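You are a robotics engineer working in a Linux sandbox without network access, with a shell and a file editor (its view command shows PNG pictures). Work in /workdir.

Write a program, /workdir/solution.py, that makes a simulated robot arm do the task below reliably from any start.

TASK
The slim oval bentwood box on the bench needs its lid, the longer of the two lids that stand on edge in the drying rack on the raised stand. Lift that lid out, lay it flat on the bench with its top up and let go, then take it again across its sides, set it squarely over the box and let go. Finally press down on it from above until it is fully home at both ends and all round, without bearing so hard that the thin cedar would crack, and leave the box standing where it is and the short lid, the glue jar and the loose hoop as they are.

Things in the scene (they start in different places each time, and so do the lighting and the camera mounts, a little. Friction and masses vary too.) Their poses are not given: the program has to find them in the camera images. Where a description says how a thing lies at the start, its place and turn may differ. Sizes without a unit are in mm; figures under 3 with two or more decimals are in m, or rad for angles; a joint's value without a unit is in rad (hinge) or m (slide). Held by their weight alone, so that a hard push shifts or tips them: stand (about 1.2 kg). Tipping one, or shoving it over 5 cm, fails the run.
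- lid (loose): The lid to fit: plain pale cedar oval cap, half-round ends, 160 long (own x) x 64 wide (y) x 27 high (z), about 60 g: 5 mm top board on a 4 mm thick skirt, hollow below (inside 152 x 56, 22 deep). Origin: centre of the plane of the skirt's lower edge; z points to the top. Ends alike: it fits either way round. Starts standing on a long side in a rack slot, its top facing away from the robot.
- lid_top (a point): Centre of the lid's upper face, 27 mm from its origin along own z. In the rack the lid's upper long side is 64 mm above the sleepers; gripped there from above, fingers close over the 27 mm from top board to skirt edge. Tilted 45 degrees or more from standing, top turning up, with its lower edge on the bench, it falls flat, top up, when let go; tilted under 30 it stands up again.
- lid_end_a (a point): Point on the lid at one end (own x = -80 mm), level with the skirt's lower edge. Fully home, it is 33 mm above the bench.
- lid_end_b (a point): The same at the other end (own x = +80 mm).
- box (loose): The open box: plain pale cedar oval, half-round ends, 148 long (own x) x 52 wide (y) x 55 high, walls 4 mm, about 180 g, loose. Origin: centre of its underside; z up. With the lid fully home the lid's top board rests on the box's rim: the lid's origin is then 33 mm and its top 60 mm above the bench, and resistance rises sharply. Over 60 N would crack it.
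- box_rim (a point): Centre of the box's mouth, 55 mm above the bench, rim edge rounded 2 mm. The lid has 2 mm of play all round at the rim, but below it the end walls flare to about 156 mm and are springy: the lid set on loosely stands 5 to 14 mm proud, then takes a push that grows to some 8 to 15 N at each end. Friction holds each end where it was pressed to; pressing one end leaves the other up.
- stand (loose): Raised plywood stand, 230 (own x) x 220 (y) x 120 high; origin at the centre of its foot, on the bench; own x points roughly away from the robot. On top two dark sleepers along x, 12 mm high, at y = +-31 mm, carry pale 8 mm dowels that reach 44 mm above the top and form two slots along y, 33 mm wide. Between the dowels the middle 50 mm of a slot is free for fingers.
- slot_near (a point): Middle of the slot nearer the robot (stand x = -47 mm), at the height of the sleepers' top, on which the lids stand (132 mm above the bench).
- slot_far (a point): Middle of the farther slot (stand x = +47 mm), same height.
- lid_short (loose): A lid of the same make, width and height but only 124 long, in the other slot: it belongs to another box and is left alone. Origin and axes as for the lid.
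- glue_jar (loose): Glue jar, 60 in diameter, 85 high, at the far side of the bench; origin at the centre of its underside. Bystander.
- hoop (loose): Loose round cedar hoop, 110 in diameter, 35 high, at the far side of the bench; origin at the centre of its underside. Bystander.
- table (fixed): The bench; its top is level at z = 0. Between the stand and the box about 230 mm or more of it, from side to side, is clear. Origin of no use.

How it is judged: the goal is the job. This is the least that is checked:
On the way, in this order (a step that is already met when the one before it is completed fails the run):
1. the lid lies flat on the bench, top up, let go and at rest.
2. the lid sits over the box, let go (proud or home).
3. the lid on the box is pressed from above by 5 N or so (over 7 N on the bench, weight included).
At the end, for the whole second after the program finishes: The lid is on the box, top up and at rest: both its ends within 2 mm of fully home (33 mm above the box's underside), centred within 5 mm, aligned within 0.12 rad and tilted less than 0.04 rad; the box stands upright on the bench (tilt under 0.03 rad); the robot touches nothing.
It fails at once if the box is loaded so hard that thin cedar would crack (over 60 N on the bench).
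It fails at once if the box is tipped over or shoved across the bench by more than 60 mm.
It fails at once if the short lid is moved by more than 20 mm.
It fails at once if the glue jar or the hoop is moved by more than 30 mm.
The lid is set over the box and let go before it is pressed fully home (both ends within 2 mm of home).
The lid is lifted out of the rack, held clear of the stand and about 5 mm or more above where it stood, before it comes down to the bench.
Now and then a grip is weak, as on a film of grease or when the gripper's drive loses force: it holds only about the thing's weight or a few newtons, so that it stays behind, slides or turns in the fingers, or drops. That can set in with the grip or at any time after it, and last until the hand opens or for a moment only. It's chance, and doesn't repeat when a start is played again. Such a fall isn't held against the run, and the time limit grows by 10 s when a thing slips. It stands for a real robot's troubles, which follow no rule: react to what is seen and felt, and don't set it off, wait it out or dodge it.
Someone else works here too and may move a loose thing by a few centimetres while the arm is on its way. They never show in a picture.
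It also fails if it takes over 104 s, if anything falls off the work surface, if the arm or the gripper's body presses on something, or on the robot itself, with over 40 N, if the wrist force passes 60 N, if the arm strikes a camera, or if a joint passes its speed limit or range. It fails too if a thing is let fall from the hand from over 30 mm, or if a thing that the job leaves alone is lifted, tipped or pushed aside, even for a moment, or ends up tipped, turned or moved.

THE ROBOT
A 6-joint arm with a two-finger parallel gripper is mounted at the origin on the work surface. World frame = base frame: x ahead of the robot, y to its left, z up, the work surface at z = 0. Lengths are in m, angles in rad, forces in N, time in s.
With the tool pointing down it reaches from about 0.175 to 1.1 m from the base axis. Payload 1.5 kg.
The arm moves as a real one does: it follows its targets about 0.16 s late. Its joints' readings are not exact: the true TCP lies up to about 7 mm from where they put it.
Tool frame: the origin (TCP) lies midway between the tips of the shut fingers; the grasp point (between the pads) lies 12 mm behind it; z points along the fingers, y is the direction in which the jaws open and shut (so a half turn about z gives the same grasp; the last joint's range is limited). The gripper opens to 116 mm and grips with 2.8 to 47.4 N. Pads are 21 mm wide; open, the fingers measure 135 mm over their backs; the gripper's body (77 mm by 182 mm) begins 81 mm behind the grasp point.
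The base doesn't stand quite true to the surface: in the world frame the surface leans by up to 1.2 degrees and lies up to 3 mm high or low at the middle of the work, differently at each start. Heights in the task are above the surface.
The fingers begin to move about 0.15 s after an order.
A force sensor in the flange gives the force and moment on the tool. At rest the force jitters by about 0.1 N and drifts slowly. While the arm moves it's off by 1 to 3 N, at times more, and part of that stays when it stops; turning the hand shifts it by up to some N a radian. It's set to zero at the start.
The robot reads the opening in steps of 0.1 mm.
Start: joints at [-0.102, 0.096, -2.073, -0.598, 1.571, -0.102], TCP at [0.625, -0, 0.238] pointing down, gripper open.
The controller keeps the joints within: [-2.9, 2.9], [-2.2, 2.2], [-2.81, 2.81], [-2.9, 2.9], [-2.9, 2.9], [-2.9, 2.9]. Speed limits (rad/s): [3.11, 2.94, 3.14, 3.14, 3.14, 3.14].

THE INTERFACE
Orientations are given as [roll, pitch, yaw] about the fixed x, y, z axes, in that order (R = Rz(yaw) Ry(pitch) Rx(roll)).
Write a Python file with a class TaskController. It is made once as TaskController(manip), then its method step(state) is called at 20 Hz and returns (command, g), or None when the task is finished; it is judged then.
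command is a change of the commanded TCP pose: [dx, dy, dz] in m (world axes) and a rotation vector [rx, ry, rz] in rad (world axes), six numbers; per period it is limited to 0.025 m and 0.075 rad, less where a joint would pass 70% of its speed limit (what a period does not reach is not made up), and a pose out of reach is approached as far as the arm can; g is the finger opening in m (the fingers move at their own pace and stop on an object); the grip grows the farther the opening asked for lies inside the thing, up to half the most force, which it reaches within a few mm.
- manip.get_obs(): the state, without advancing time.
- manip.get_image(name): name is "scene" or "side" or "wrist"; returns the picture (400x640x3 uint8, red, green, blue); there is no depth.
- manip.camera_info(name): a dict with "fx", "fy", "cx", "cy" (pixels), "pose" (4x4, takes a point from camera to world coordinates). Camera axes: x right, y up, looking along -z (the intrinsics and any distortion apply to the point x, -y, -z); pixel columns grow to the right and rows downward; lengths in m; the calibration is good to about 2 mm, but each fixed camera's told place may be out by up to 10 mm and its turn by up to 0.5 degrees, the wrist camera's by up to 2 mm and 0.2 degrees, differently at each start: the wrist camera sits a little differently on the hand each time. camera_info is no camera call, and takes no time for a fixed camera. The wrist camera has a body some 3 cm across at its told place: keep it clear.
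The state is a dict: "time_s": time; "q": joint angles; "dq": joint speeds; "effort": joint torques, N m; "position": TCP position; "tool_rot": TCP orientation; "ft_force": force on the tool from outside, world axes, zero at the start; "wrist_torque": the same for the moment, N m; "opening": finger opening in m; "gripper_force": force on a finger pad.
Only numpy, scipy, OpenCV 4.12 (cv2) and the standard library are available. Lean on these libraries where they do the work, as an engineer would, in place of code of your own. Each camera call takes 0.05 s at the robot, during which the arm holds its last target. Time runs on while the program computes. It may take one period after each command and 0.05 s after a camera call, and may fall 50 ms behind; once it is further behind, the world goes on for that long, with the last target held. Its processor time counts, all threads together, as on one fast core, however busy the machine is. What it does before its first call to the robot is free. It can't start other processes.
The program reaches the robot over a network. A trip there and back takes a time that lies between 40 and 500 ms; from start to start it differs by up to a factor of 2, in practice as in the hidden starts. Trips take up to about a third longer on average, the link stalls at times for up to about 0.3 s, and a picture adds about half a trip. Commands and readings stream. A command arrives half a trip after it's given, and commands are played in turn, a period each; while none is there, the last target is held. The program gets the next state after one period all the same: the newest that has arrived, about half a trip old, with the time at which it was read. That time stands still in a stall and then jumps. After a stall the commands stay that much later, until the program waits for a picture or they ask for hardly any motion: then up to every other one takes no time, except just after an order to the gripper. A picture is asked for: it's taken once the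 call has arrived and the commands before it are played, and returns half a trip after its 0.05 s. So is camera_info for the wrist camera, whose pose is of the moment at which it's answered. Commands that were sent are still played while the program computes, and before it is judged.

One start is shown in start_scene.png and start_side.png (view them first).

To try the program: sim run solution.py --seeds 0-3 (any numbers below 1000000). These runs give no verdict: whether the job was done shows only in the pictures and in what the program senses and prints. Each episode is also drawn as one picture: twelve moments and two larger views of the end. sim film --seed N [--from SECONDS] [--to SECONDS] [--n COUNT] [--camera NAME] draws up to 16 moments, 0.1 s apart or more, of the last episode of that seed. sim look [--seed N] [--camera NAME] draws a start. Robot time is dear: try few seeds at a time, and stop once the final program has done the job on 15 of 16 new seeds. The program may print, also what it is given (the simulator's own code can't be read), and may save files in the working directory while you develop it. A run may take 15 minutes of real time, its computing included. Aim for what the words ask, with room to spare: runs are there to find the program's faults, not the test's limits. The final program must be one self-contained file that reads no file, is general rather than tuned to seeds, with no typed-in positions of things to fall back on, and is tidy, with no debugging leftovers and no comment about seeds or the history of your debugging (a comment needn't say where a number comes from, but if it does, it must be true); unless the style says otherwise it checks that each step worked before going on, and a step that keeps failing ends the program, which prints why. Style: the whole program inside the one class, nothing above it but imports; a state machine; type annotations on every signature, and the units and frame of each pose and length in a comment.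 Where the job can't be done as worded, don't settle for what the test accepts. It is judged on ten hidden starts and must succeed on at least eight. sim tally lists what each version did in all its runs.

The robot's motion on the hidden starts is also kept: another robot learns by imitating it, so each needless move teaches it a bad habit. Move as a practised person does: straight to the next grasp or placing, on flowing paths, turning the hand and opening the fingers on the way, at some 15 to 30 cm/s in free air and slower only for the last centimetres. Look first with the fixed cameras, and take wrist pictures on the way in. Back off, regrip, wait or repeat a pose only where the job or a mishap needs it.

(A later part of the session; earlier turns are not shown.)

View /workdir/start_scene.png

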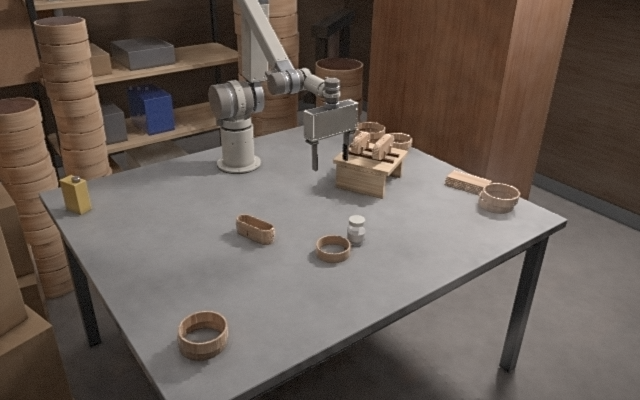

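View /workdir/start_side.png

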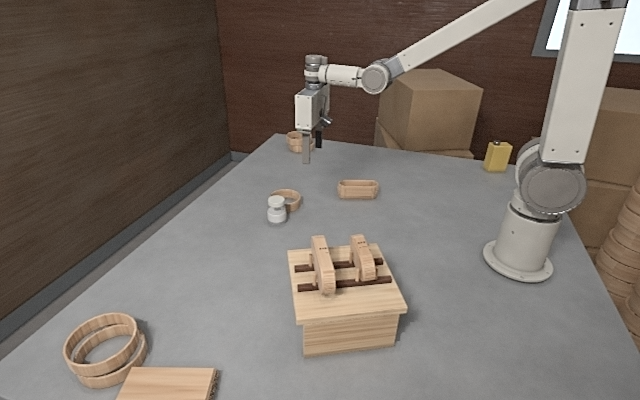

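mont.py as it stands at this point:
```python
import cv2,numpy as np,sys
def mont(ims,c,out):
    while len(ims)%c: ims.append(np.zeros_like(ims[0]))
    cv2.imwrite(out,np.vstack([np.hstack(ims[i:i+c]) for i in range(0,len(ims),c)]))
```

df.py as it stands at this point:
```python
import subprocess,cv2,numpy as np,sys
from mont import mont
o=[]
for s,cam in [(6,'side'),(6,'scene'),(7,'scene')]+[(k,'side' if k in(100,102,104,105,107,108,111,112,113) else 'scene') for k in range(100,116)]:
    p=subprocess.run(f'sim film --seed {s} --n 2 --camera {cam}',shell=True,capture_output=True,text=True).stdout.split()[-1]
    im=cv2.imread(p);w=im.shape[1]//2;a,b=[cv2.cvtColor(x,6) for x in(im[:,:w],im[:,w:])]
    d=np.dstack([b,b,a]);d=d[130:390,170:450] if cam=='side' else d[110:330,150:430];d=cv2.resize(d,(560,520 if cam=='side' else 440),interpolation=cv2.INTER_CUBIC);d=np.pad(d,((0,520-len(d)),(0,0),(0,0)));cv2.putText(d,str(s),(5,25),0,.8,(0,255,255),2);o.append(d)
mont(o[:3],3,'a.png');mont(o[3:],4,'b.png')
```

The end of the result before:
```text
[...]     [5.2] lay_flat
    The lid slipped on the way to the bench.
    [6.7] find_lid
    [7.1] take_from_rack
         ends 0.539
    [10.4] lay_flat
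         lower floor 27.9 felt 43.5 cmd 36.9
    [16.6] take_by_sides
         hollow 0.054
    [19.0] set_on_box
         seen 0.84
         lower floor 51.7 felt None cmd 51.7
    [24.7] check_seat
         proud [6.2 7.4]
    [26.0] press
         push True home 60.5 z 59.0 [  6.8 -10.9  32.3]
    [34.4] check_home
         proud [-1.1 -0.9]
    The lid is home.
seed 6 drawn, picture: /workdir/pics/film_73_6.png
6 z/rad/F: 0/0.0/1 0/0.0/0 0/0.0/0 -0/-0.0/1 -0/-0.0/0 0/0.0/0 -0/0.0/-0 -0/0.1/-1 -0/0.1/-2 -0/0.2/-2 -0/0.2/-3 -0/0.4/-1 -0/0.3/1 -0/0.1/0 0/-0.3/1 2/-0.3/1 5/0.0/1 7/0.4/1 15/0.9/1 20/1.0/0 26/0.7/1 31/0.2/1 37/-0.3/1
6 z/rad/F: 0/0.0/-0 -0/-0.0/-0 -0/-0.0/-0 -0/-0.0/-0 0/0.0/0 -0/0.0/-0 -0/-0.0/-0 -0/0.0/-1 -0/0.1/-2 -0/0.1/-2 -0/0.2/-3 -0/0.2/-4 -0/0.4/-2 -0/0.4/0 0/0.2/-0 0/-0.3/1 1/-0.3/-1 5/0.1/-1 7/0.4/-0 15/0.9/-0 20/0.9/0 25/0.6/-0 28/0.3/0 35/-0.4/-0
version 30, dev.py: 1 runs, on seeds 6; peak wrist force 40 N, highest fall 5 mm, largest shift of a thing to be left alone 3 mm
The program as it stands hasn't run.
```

```bash
cd /workdir && sim run solution.py --seeds 200-203; sim tally | tail -1
```

```text
seed 200: ran (29.8 s, 0.2 s of it while the program computed)
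  peaks (forces smoothed over 0.04 s; joint_speed as a share of its limit): {'wrist_N': 36.09, 'joint_speed': 0.48}
  printed:
    The lid is home.
seed 201: ran (29.42 s, 0.17 s of it while the program computed)
  peaks (forces smoothed over 0.04 s; joint_speed as a share of its limit): {'wrist_N': 35.79, 'joint_speed': 0.54}
  printed:
    The lid is home.
seed 202: ran (30.88 s, 0.13 s of it while the program computed)
  peaks (forces smoothed over 0.04 s; joint_speed as a share of its limit): {'wrist_N': 39.72, 'joint_speed': 0.52}
  printed:
    The lid is home.
seed 203: ran (30.37 s, 0.17 s of it while the program computed)
  peaks (forces smoothed over 0.04 s; joint_speed as a share of its limit): {'wrist_N': 35.55, 'joint_speed': 0.52}
  printed:
    The lid is home.
seed 200 drawn, picture: /workdir/pics/film_77_200.png
seed 201 drawn, picture: /workdir/pics/film_77_201.png
seed 202 drawn, picture: /workdir/pics/film_77_202.png
seed 203 drawn, picture: /workdir/pics/film_77_203.png
4 run
version 31, solution.py as it stands: 4 runs, on seeds 200-203; peak wrist force 40 N, highest fall 6 mm, largest shift of a thing to be left alone 6 mm
```

```bash
cd /workdir && cat > df.py <<'E'
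import subprocess,cv2,numpy as np,sys
from mont import mont
o=[]
for s in sys.argv[1:]:
  for cam in ('side','scene'):
    p=subprocess.run(f'sim film --seed {s} --n 2 --camera {cam}',shell=True,capture_output=True,text=True).stdout.split()[-1]
    im=cv2.imread(p);w=im.shape[1]//2;a,b=[cv2.cvtColor(x,6) for x in(im[:,:w],im[:,w:])]
    d=np.dstack([b,b,a]);d=d[130:390,170:450] if cam=='side' else d[110:370,150:430];d=cv2.resize(d,(560,520),interpolation=cv2.INTER_CUBIC);cv2.putText(d,str(s),(5,25),0,.8,(0,255,255),2);o.append(d)
mont(o,4,'b.png')
E
python df.py 200 201 202 203
```

View /workdir/b.png

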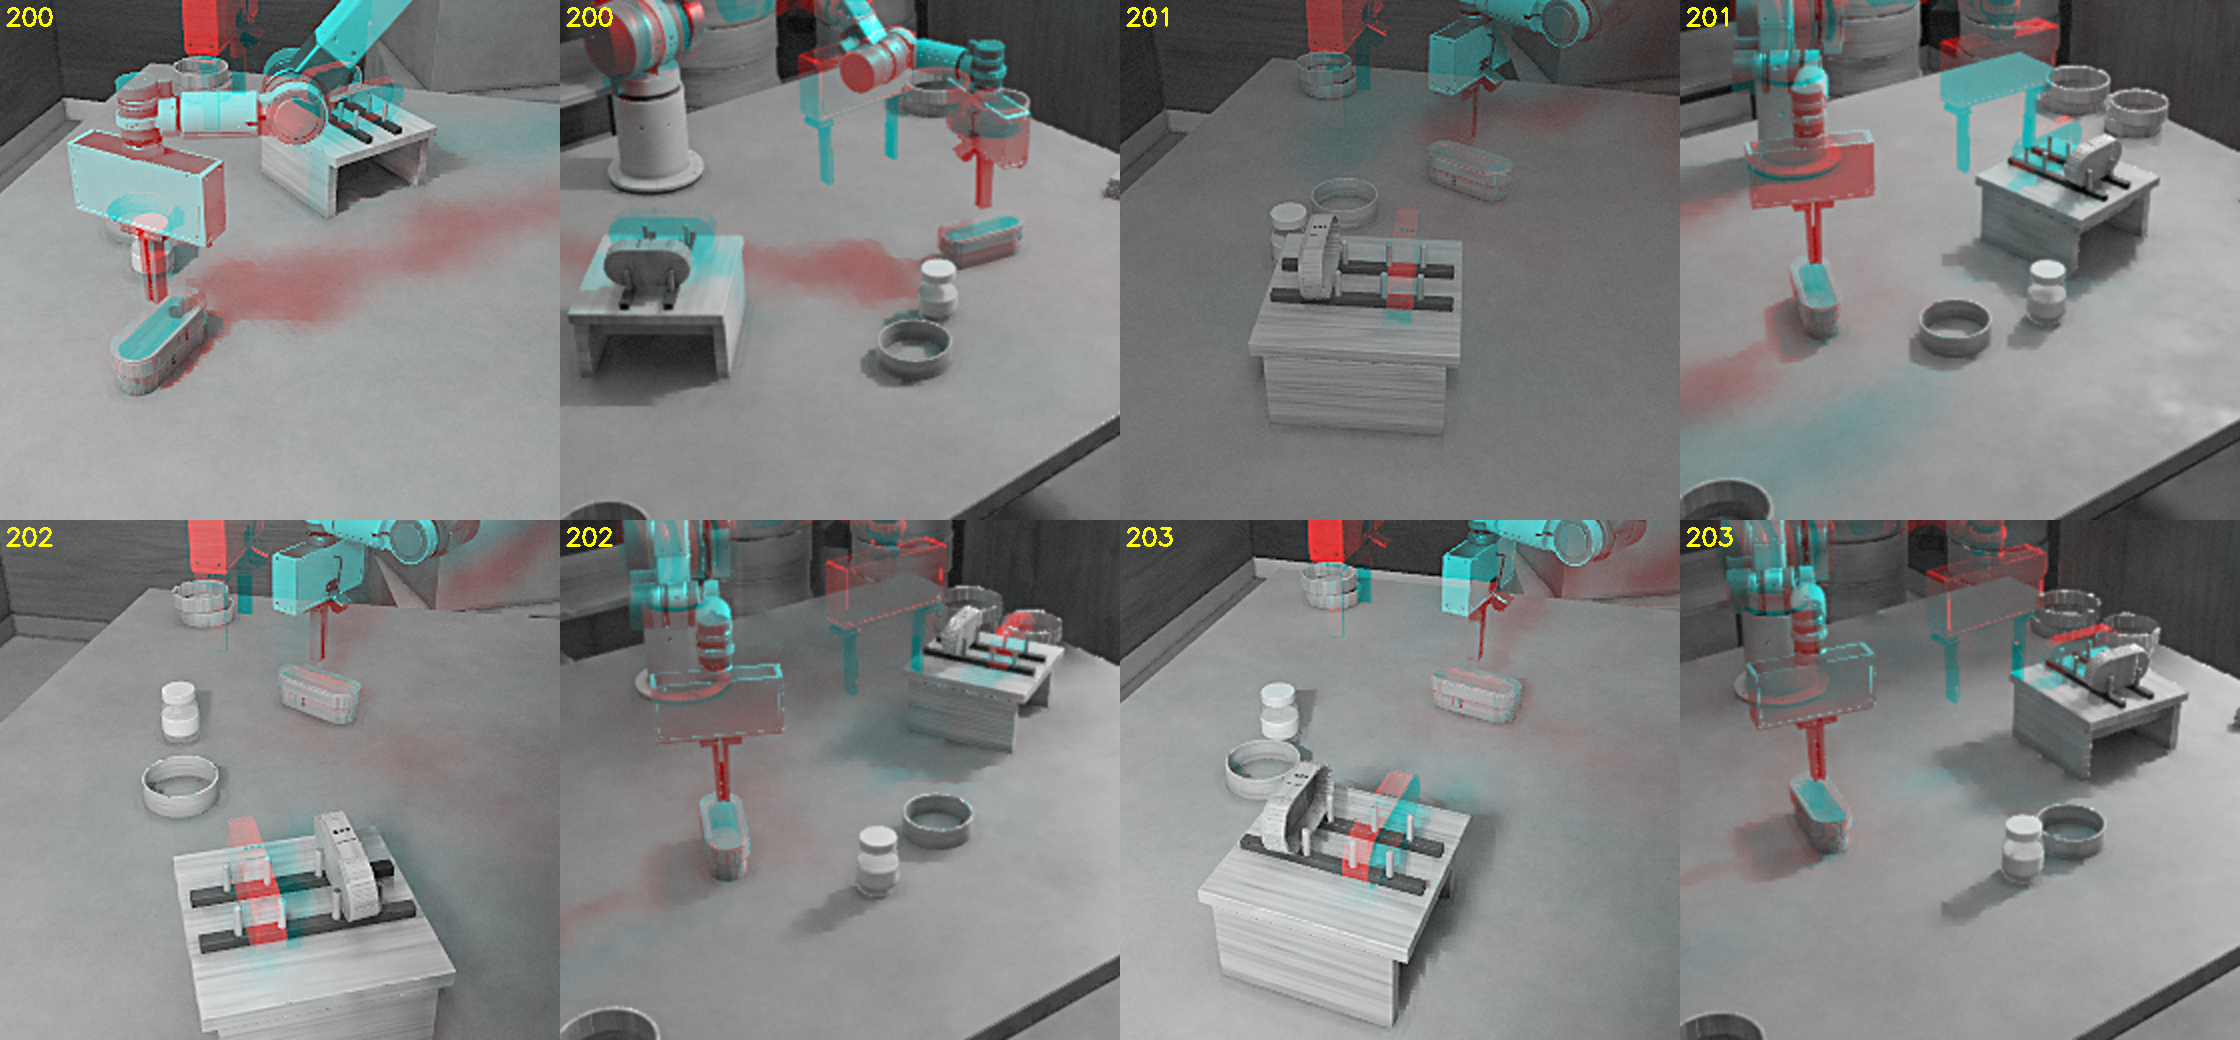

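```bash
cd /workdir && sim run solution.py --seeds 204-209 | grep -v drawn; sim tally | tail -1
```

```text
seed 204: ran (28.42 s, 0.17 s of it while the program computed)
  peaks (forces smoothed over 0.04 s; joint_speed as a share of its limit): {'wrist_N': 37.7, 'joint_speed': 0.46}
  printed:
    The lid is home.
seed 205: ran (31.2 s, 0.19 s of it while the program computed)
  peaks (forces smoothed over 0.04 s; joint_speed as a share of its limit): {'wrist_N': 37.2, 'joint_speed': 0.53}
  printed:
    The lid is home.
seed 206: ran (30.5 s, 0.19 s of it while the program computed)
  peaks (forces smoothed over 0.04 s; joint_speed as a share of its limit): {'wrist_N': 36.12, 'joint_speed': 0.53}
  printed:
    The lid is home.
seed 207: ran (30.07 s, 0.17 s of it while the program computed)
  peaks (forces smoothed over 0.04 s; joint_speed as a share of its limit): {'wrist_N': 37.81, 'joint_speed': 0.54}
  printed:
    The lid is home.
seed 208: ran (28.72 s, 0.15 s of it while the program computed)
  peaks (forces smoothed over 0.04 s; joint_speed as a share of its limit): {'wrist_N': 34.07, 'joint_speed': 0.52}
  printed:
    The lid is home.
seed 209: ran (29.12 s, 0.19 s of it while the program computed)
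  peaks (forces smoothed over 0.04 s; joint_speed as a share of its limit): {'wrist_N': 34.92, 'joint_speed': 0.48}
  printed:
    The lid is home.
6 run
version 31, solution.py as it stands: 10 runs, on seeds 200-209; peak wrist force 40 N, highest fall 6 mm, largest shift of a thing to be left alone 6 mm
```

```bash
cd /workdir && sim run solution.py --seeds 210-215 | grep -v drawn; sim tally | tail -1; python -c "
import cv2,glob
from mont import mont
mont([cv2.imread(sorted(glob.glob(f'pics/film_*_{s}.png'),key=lambda p:int(p.split('_')[1]))[0])[675:] for s in range(200,208)],2,'a.png')
mont([cv2.imread(sorted(glob.glob(f'pics/film_*_{s}.png'),key=lambda p:int(p.split('_')[1]))[0])[675:] for s in range(208,216)],2,'c.png')
"
```

```text
seed 210: ran (26.51 s, 0.19 s of it while the program computed)
  peaks (forces smoothed over 0.04 s; joint_speed as a share of its limit): {'wrist_N': 32.62, 'joint_speed': 0.49}
  printed:
    The lid is home.
seed 211: ran (32.51 s, 0.23 s of it while the program computed)
  peaks (forces smoothed over 0.04 s; joint_speed as a share of its limit): {'wrist_N': 35.81, 'joint_speed': 0.49}
  printed:
    The lid is home.
seed 212: ran (28.82 s, 0.25 s of it while the program computed)
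  peaks (forces smoothed over 0.04 s; joint_speed as a share of its limit): {'wrist_N': 34.01, 'joint_speed': 0.54}
  printed:
    The lid is home.
seed 213: ran (29.58 s, 0.26 s of it while the program computed)
  peaks (forces smoothed over 0.04 s; joint_speed as a share of its limit): {'wrist_N': 33.46, 'joint_speed': 0.54}
  printed:
    The lid is home.
seed 214: ran (32.27 s, 0.15 s of it while the program computed)
  peaks (forces smoothed over 0.04 s; joint_speed as a share of its limit): {'wrist_N': 37.58, 'joint_speed': 0.48}
  printed:
    The lid is home.
seed 215: ran (29.76 s, 0.15 s of it while the program computed)
  peaks (forces smoothed over 0.04 s; joint_speed as a share of its limit): {'wrist_N': 36.18, 'joint_speed': 0.53}
  printed:
    The lid is home.
6 run
version 31, solution.py as it stands: 16 runs, on seeds 200-215; peak wrist force 40 N, highest fall 6 mm, largest shift of a thing to be left alone 6 mm
```

View /workdir/a.png

View /workdir/c.png

```bash
cd /workdir && python df.py 204 205 206 207 208 209 210 211 212 213 214 215; diff v27.py solution.py
```

View /workdir/b.png

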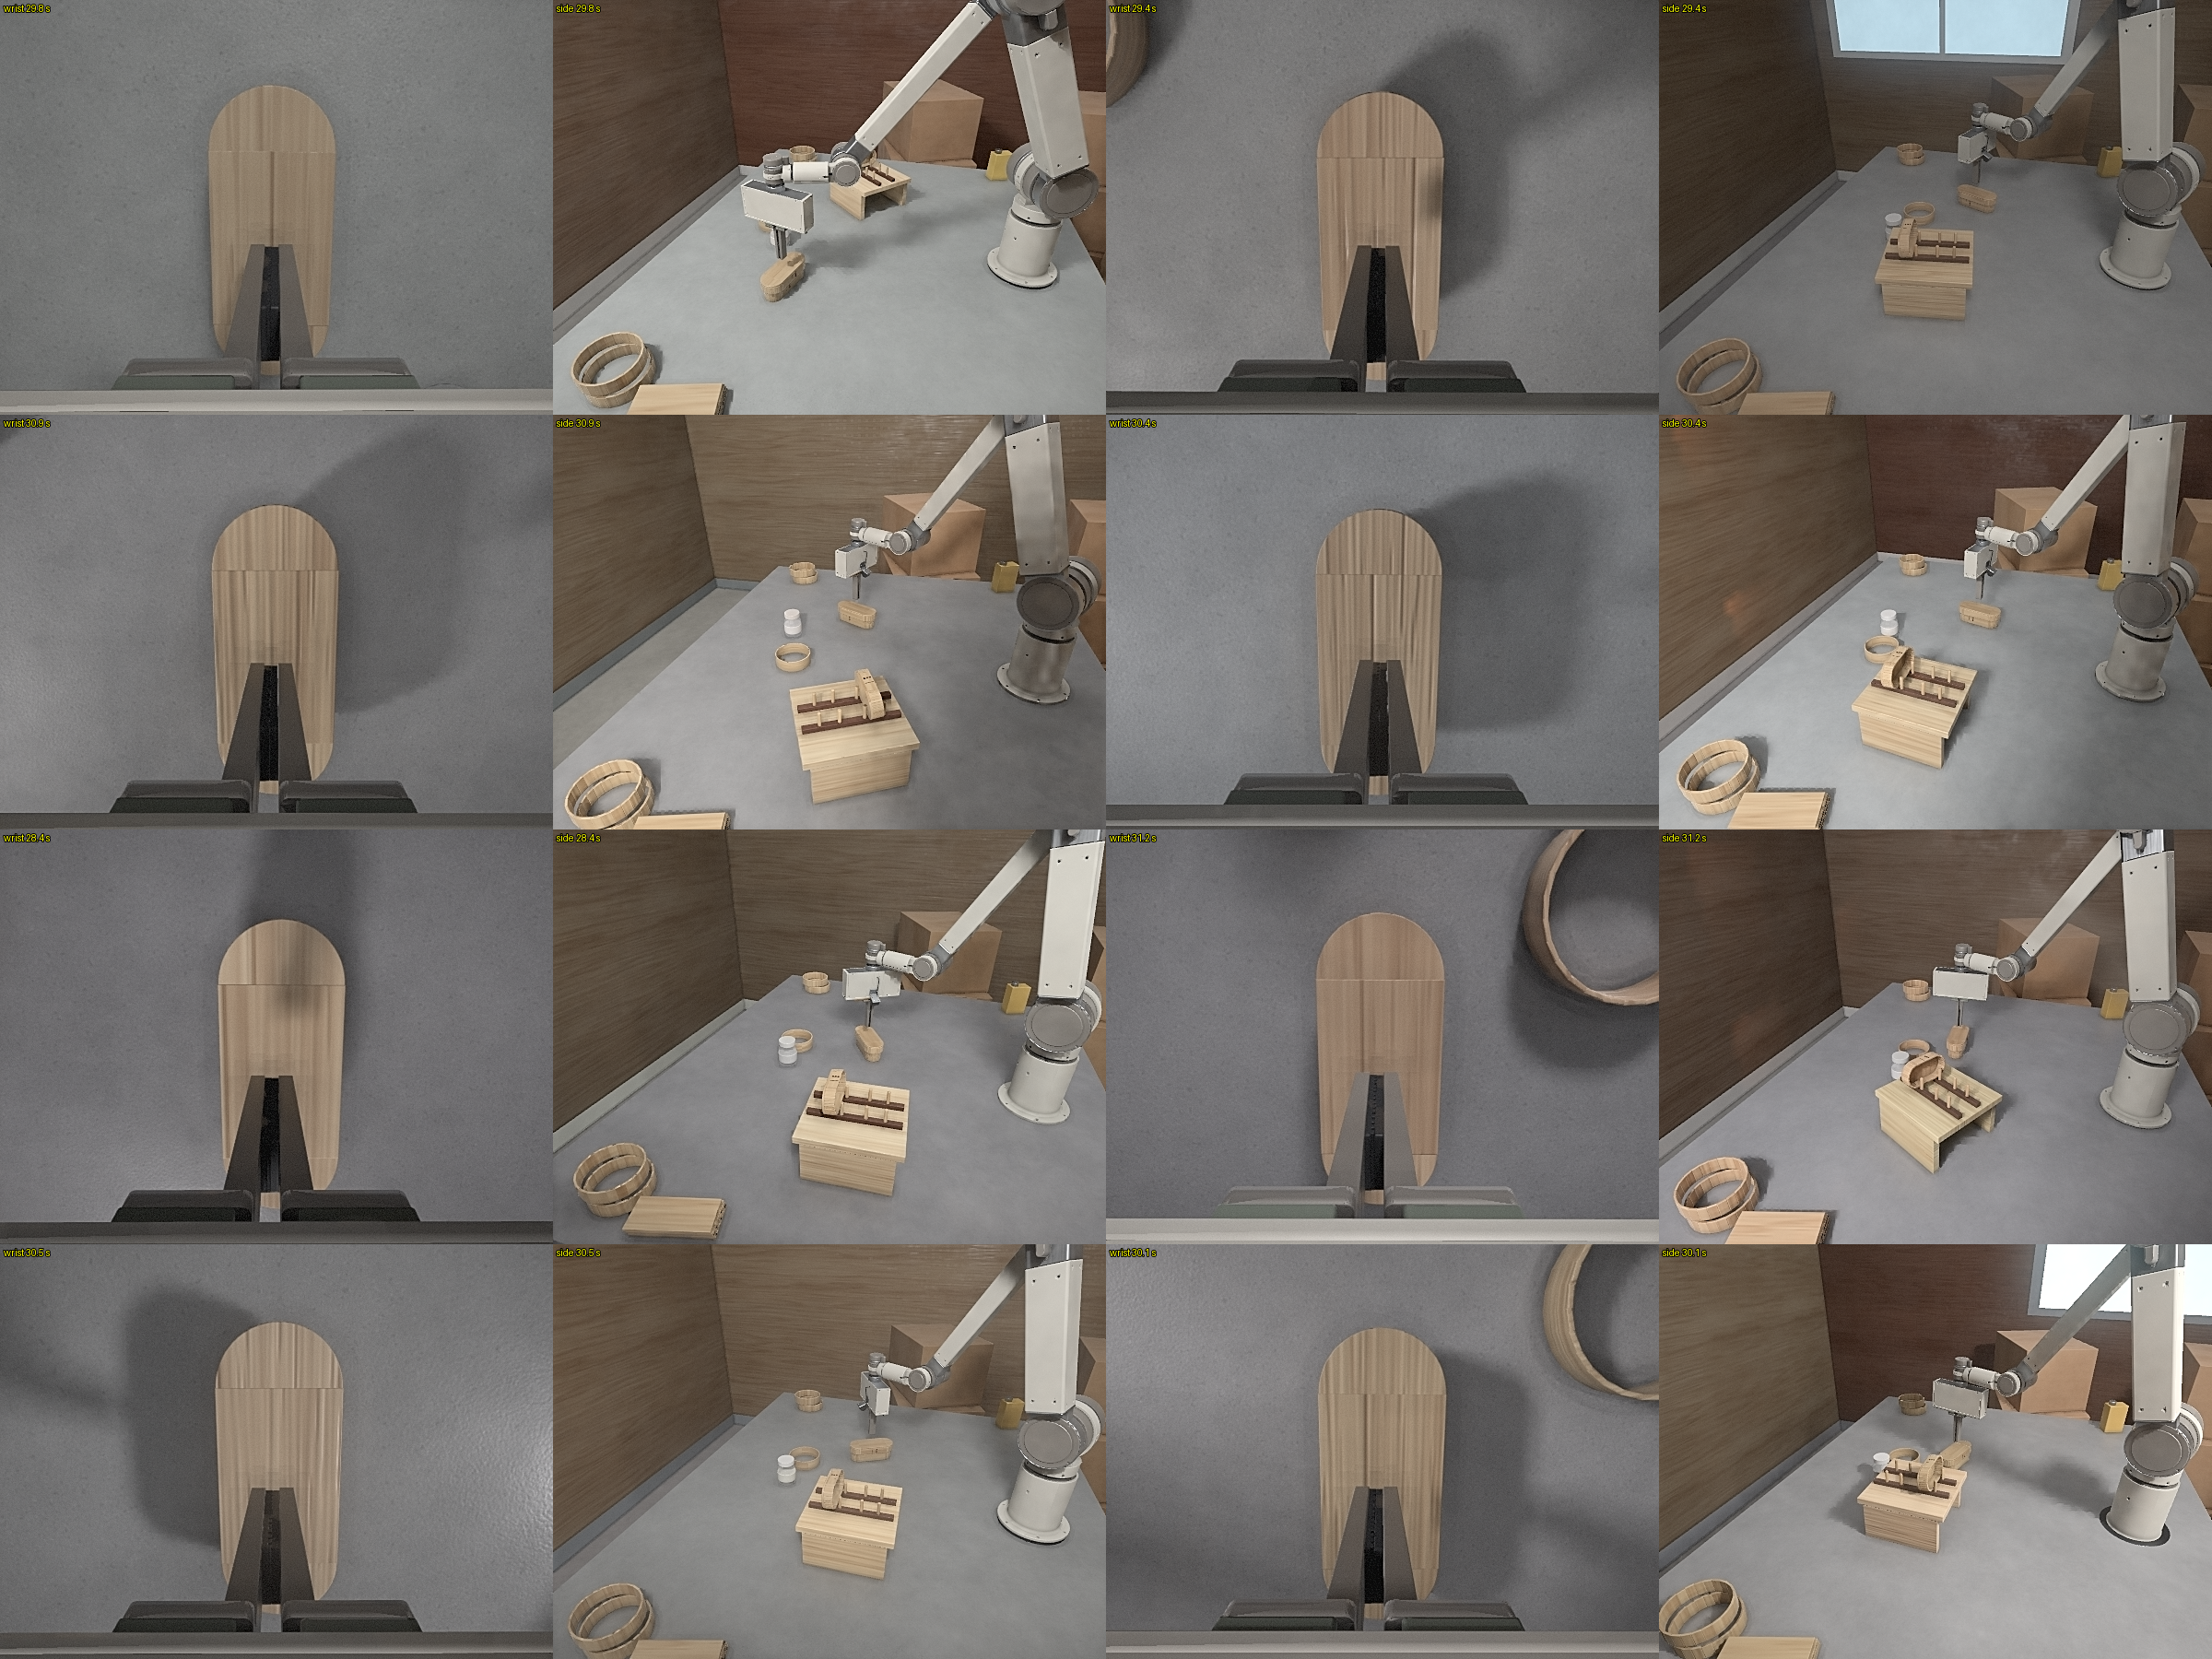

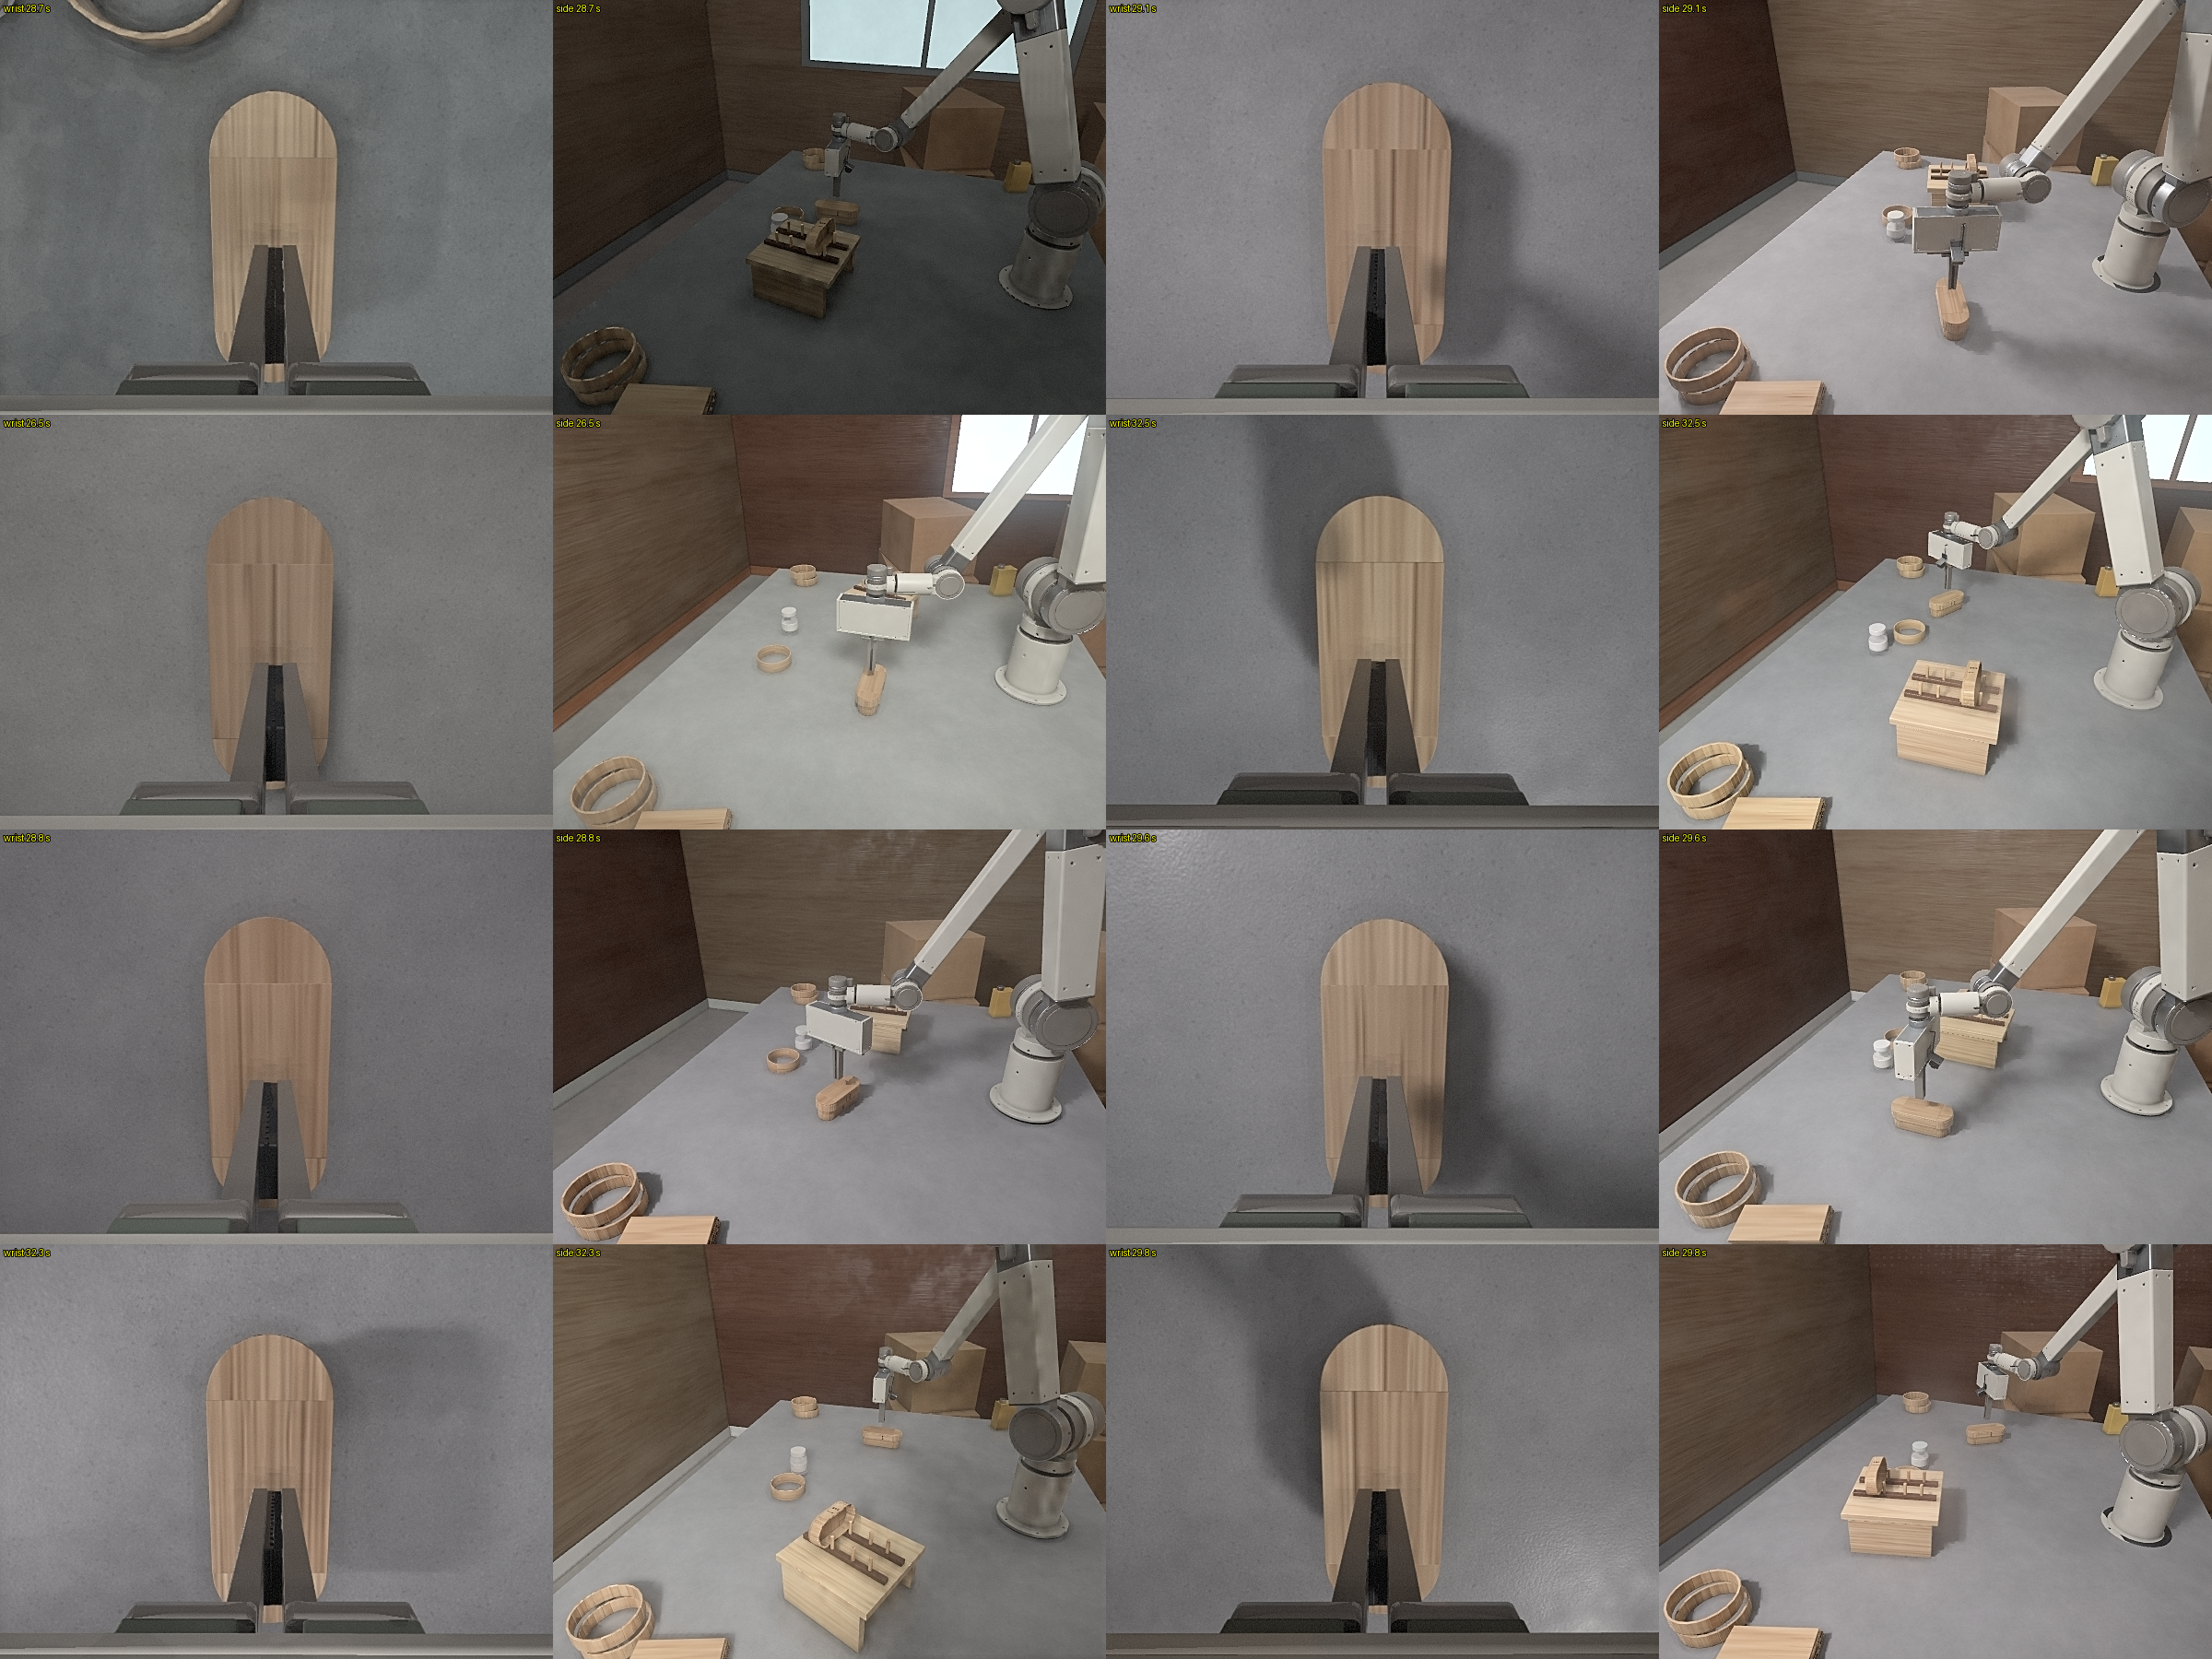

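```text
220a221,223
>         # The elbow sticks as the arm starts to rise; an outward lead keeps the lid from dragging the rack.
>         lead = self.raised(start, 0.004)
>         lead[:2] += 0.007 * start[:2] / np.linalg.norm(start[:2])
225c228
<             [(self.raised(start, 0.035), 0.12), (clear, self.FAST), (over, self.FAST), (high, self.FAST),
---
>             [(lead, 0.05), (self.raised(start, 0.036), 0.07), (clear, 0.2), (over, self.FAST), (high, self.FAST),
```

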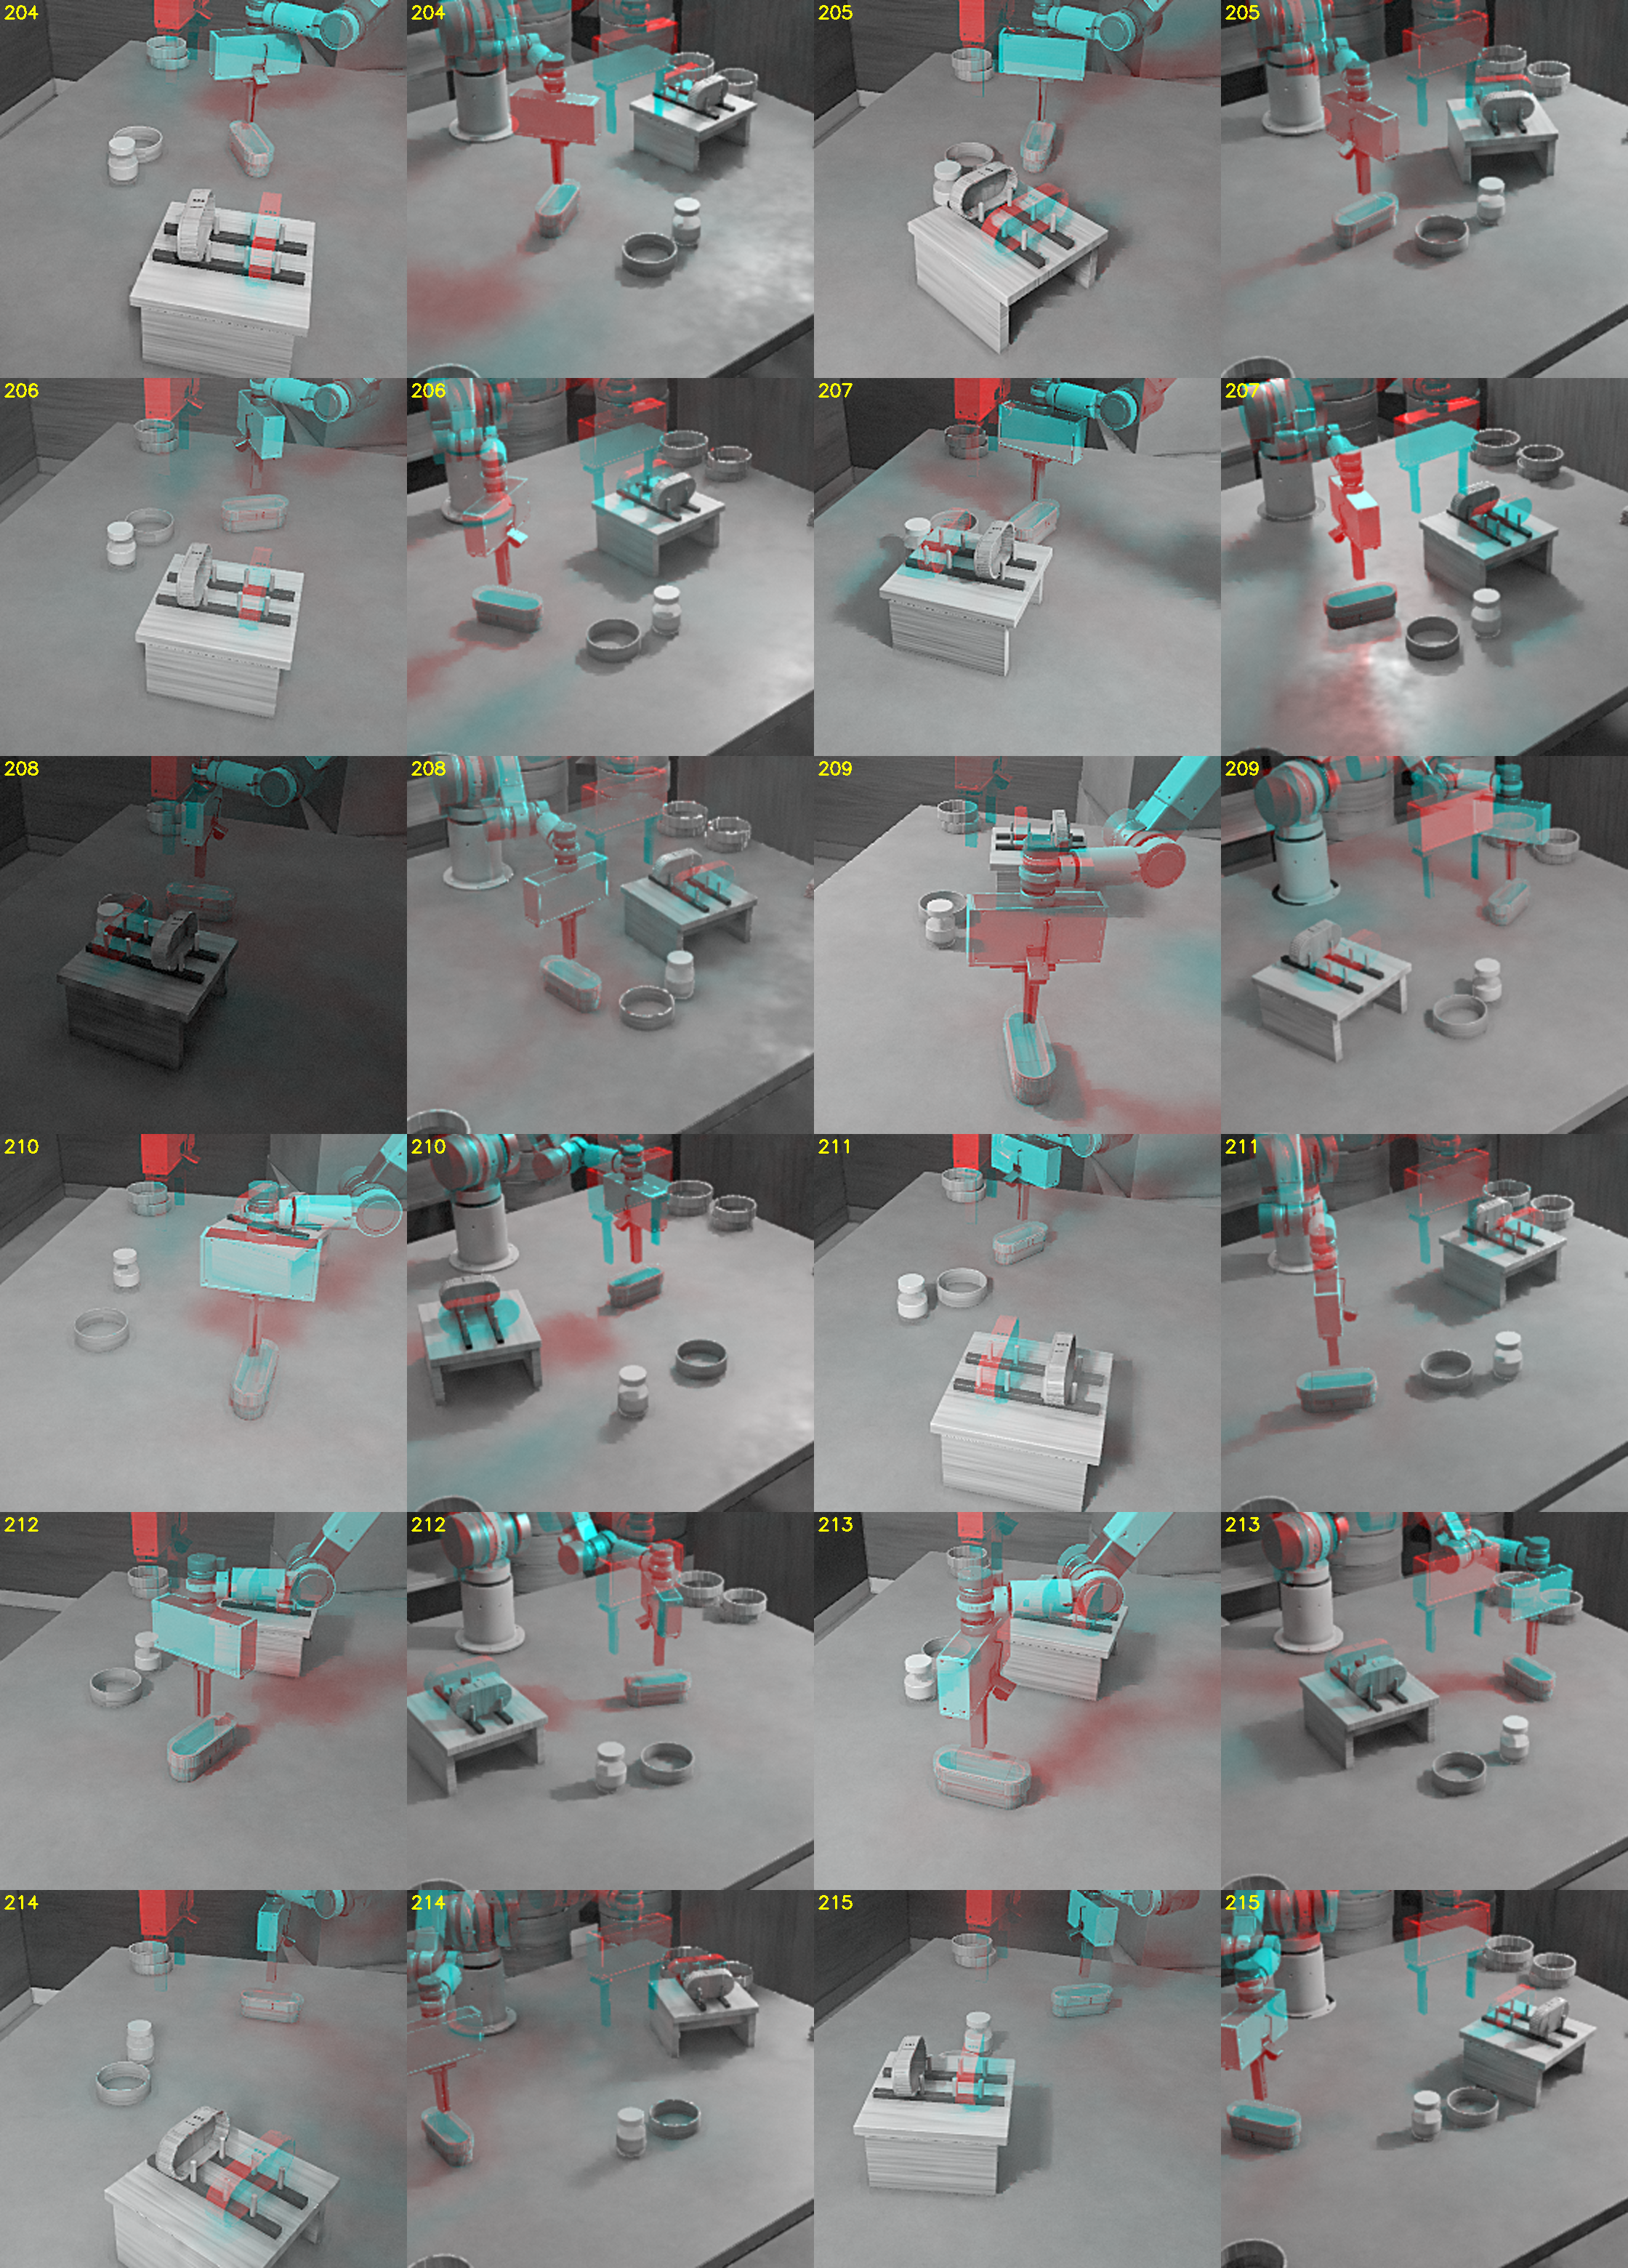

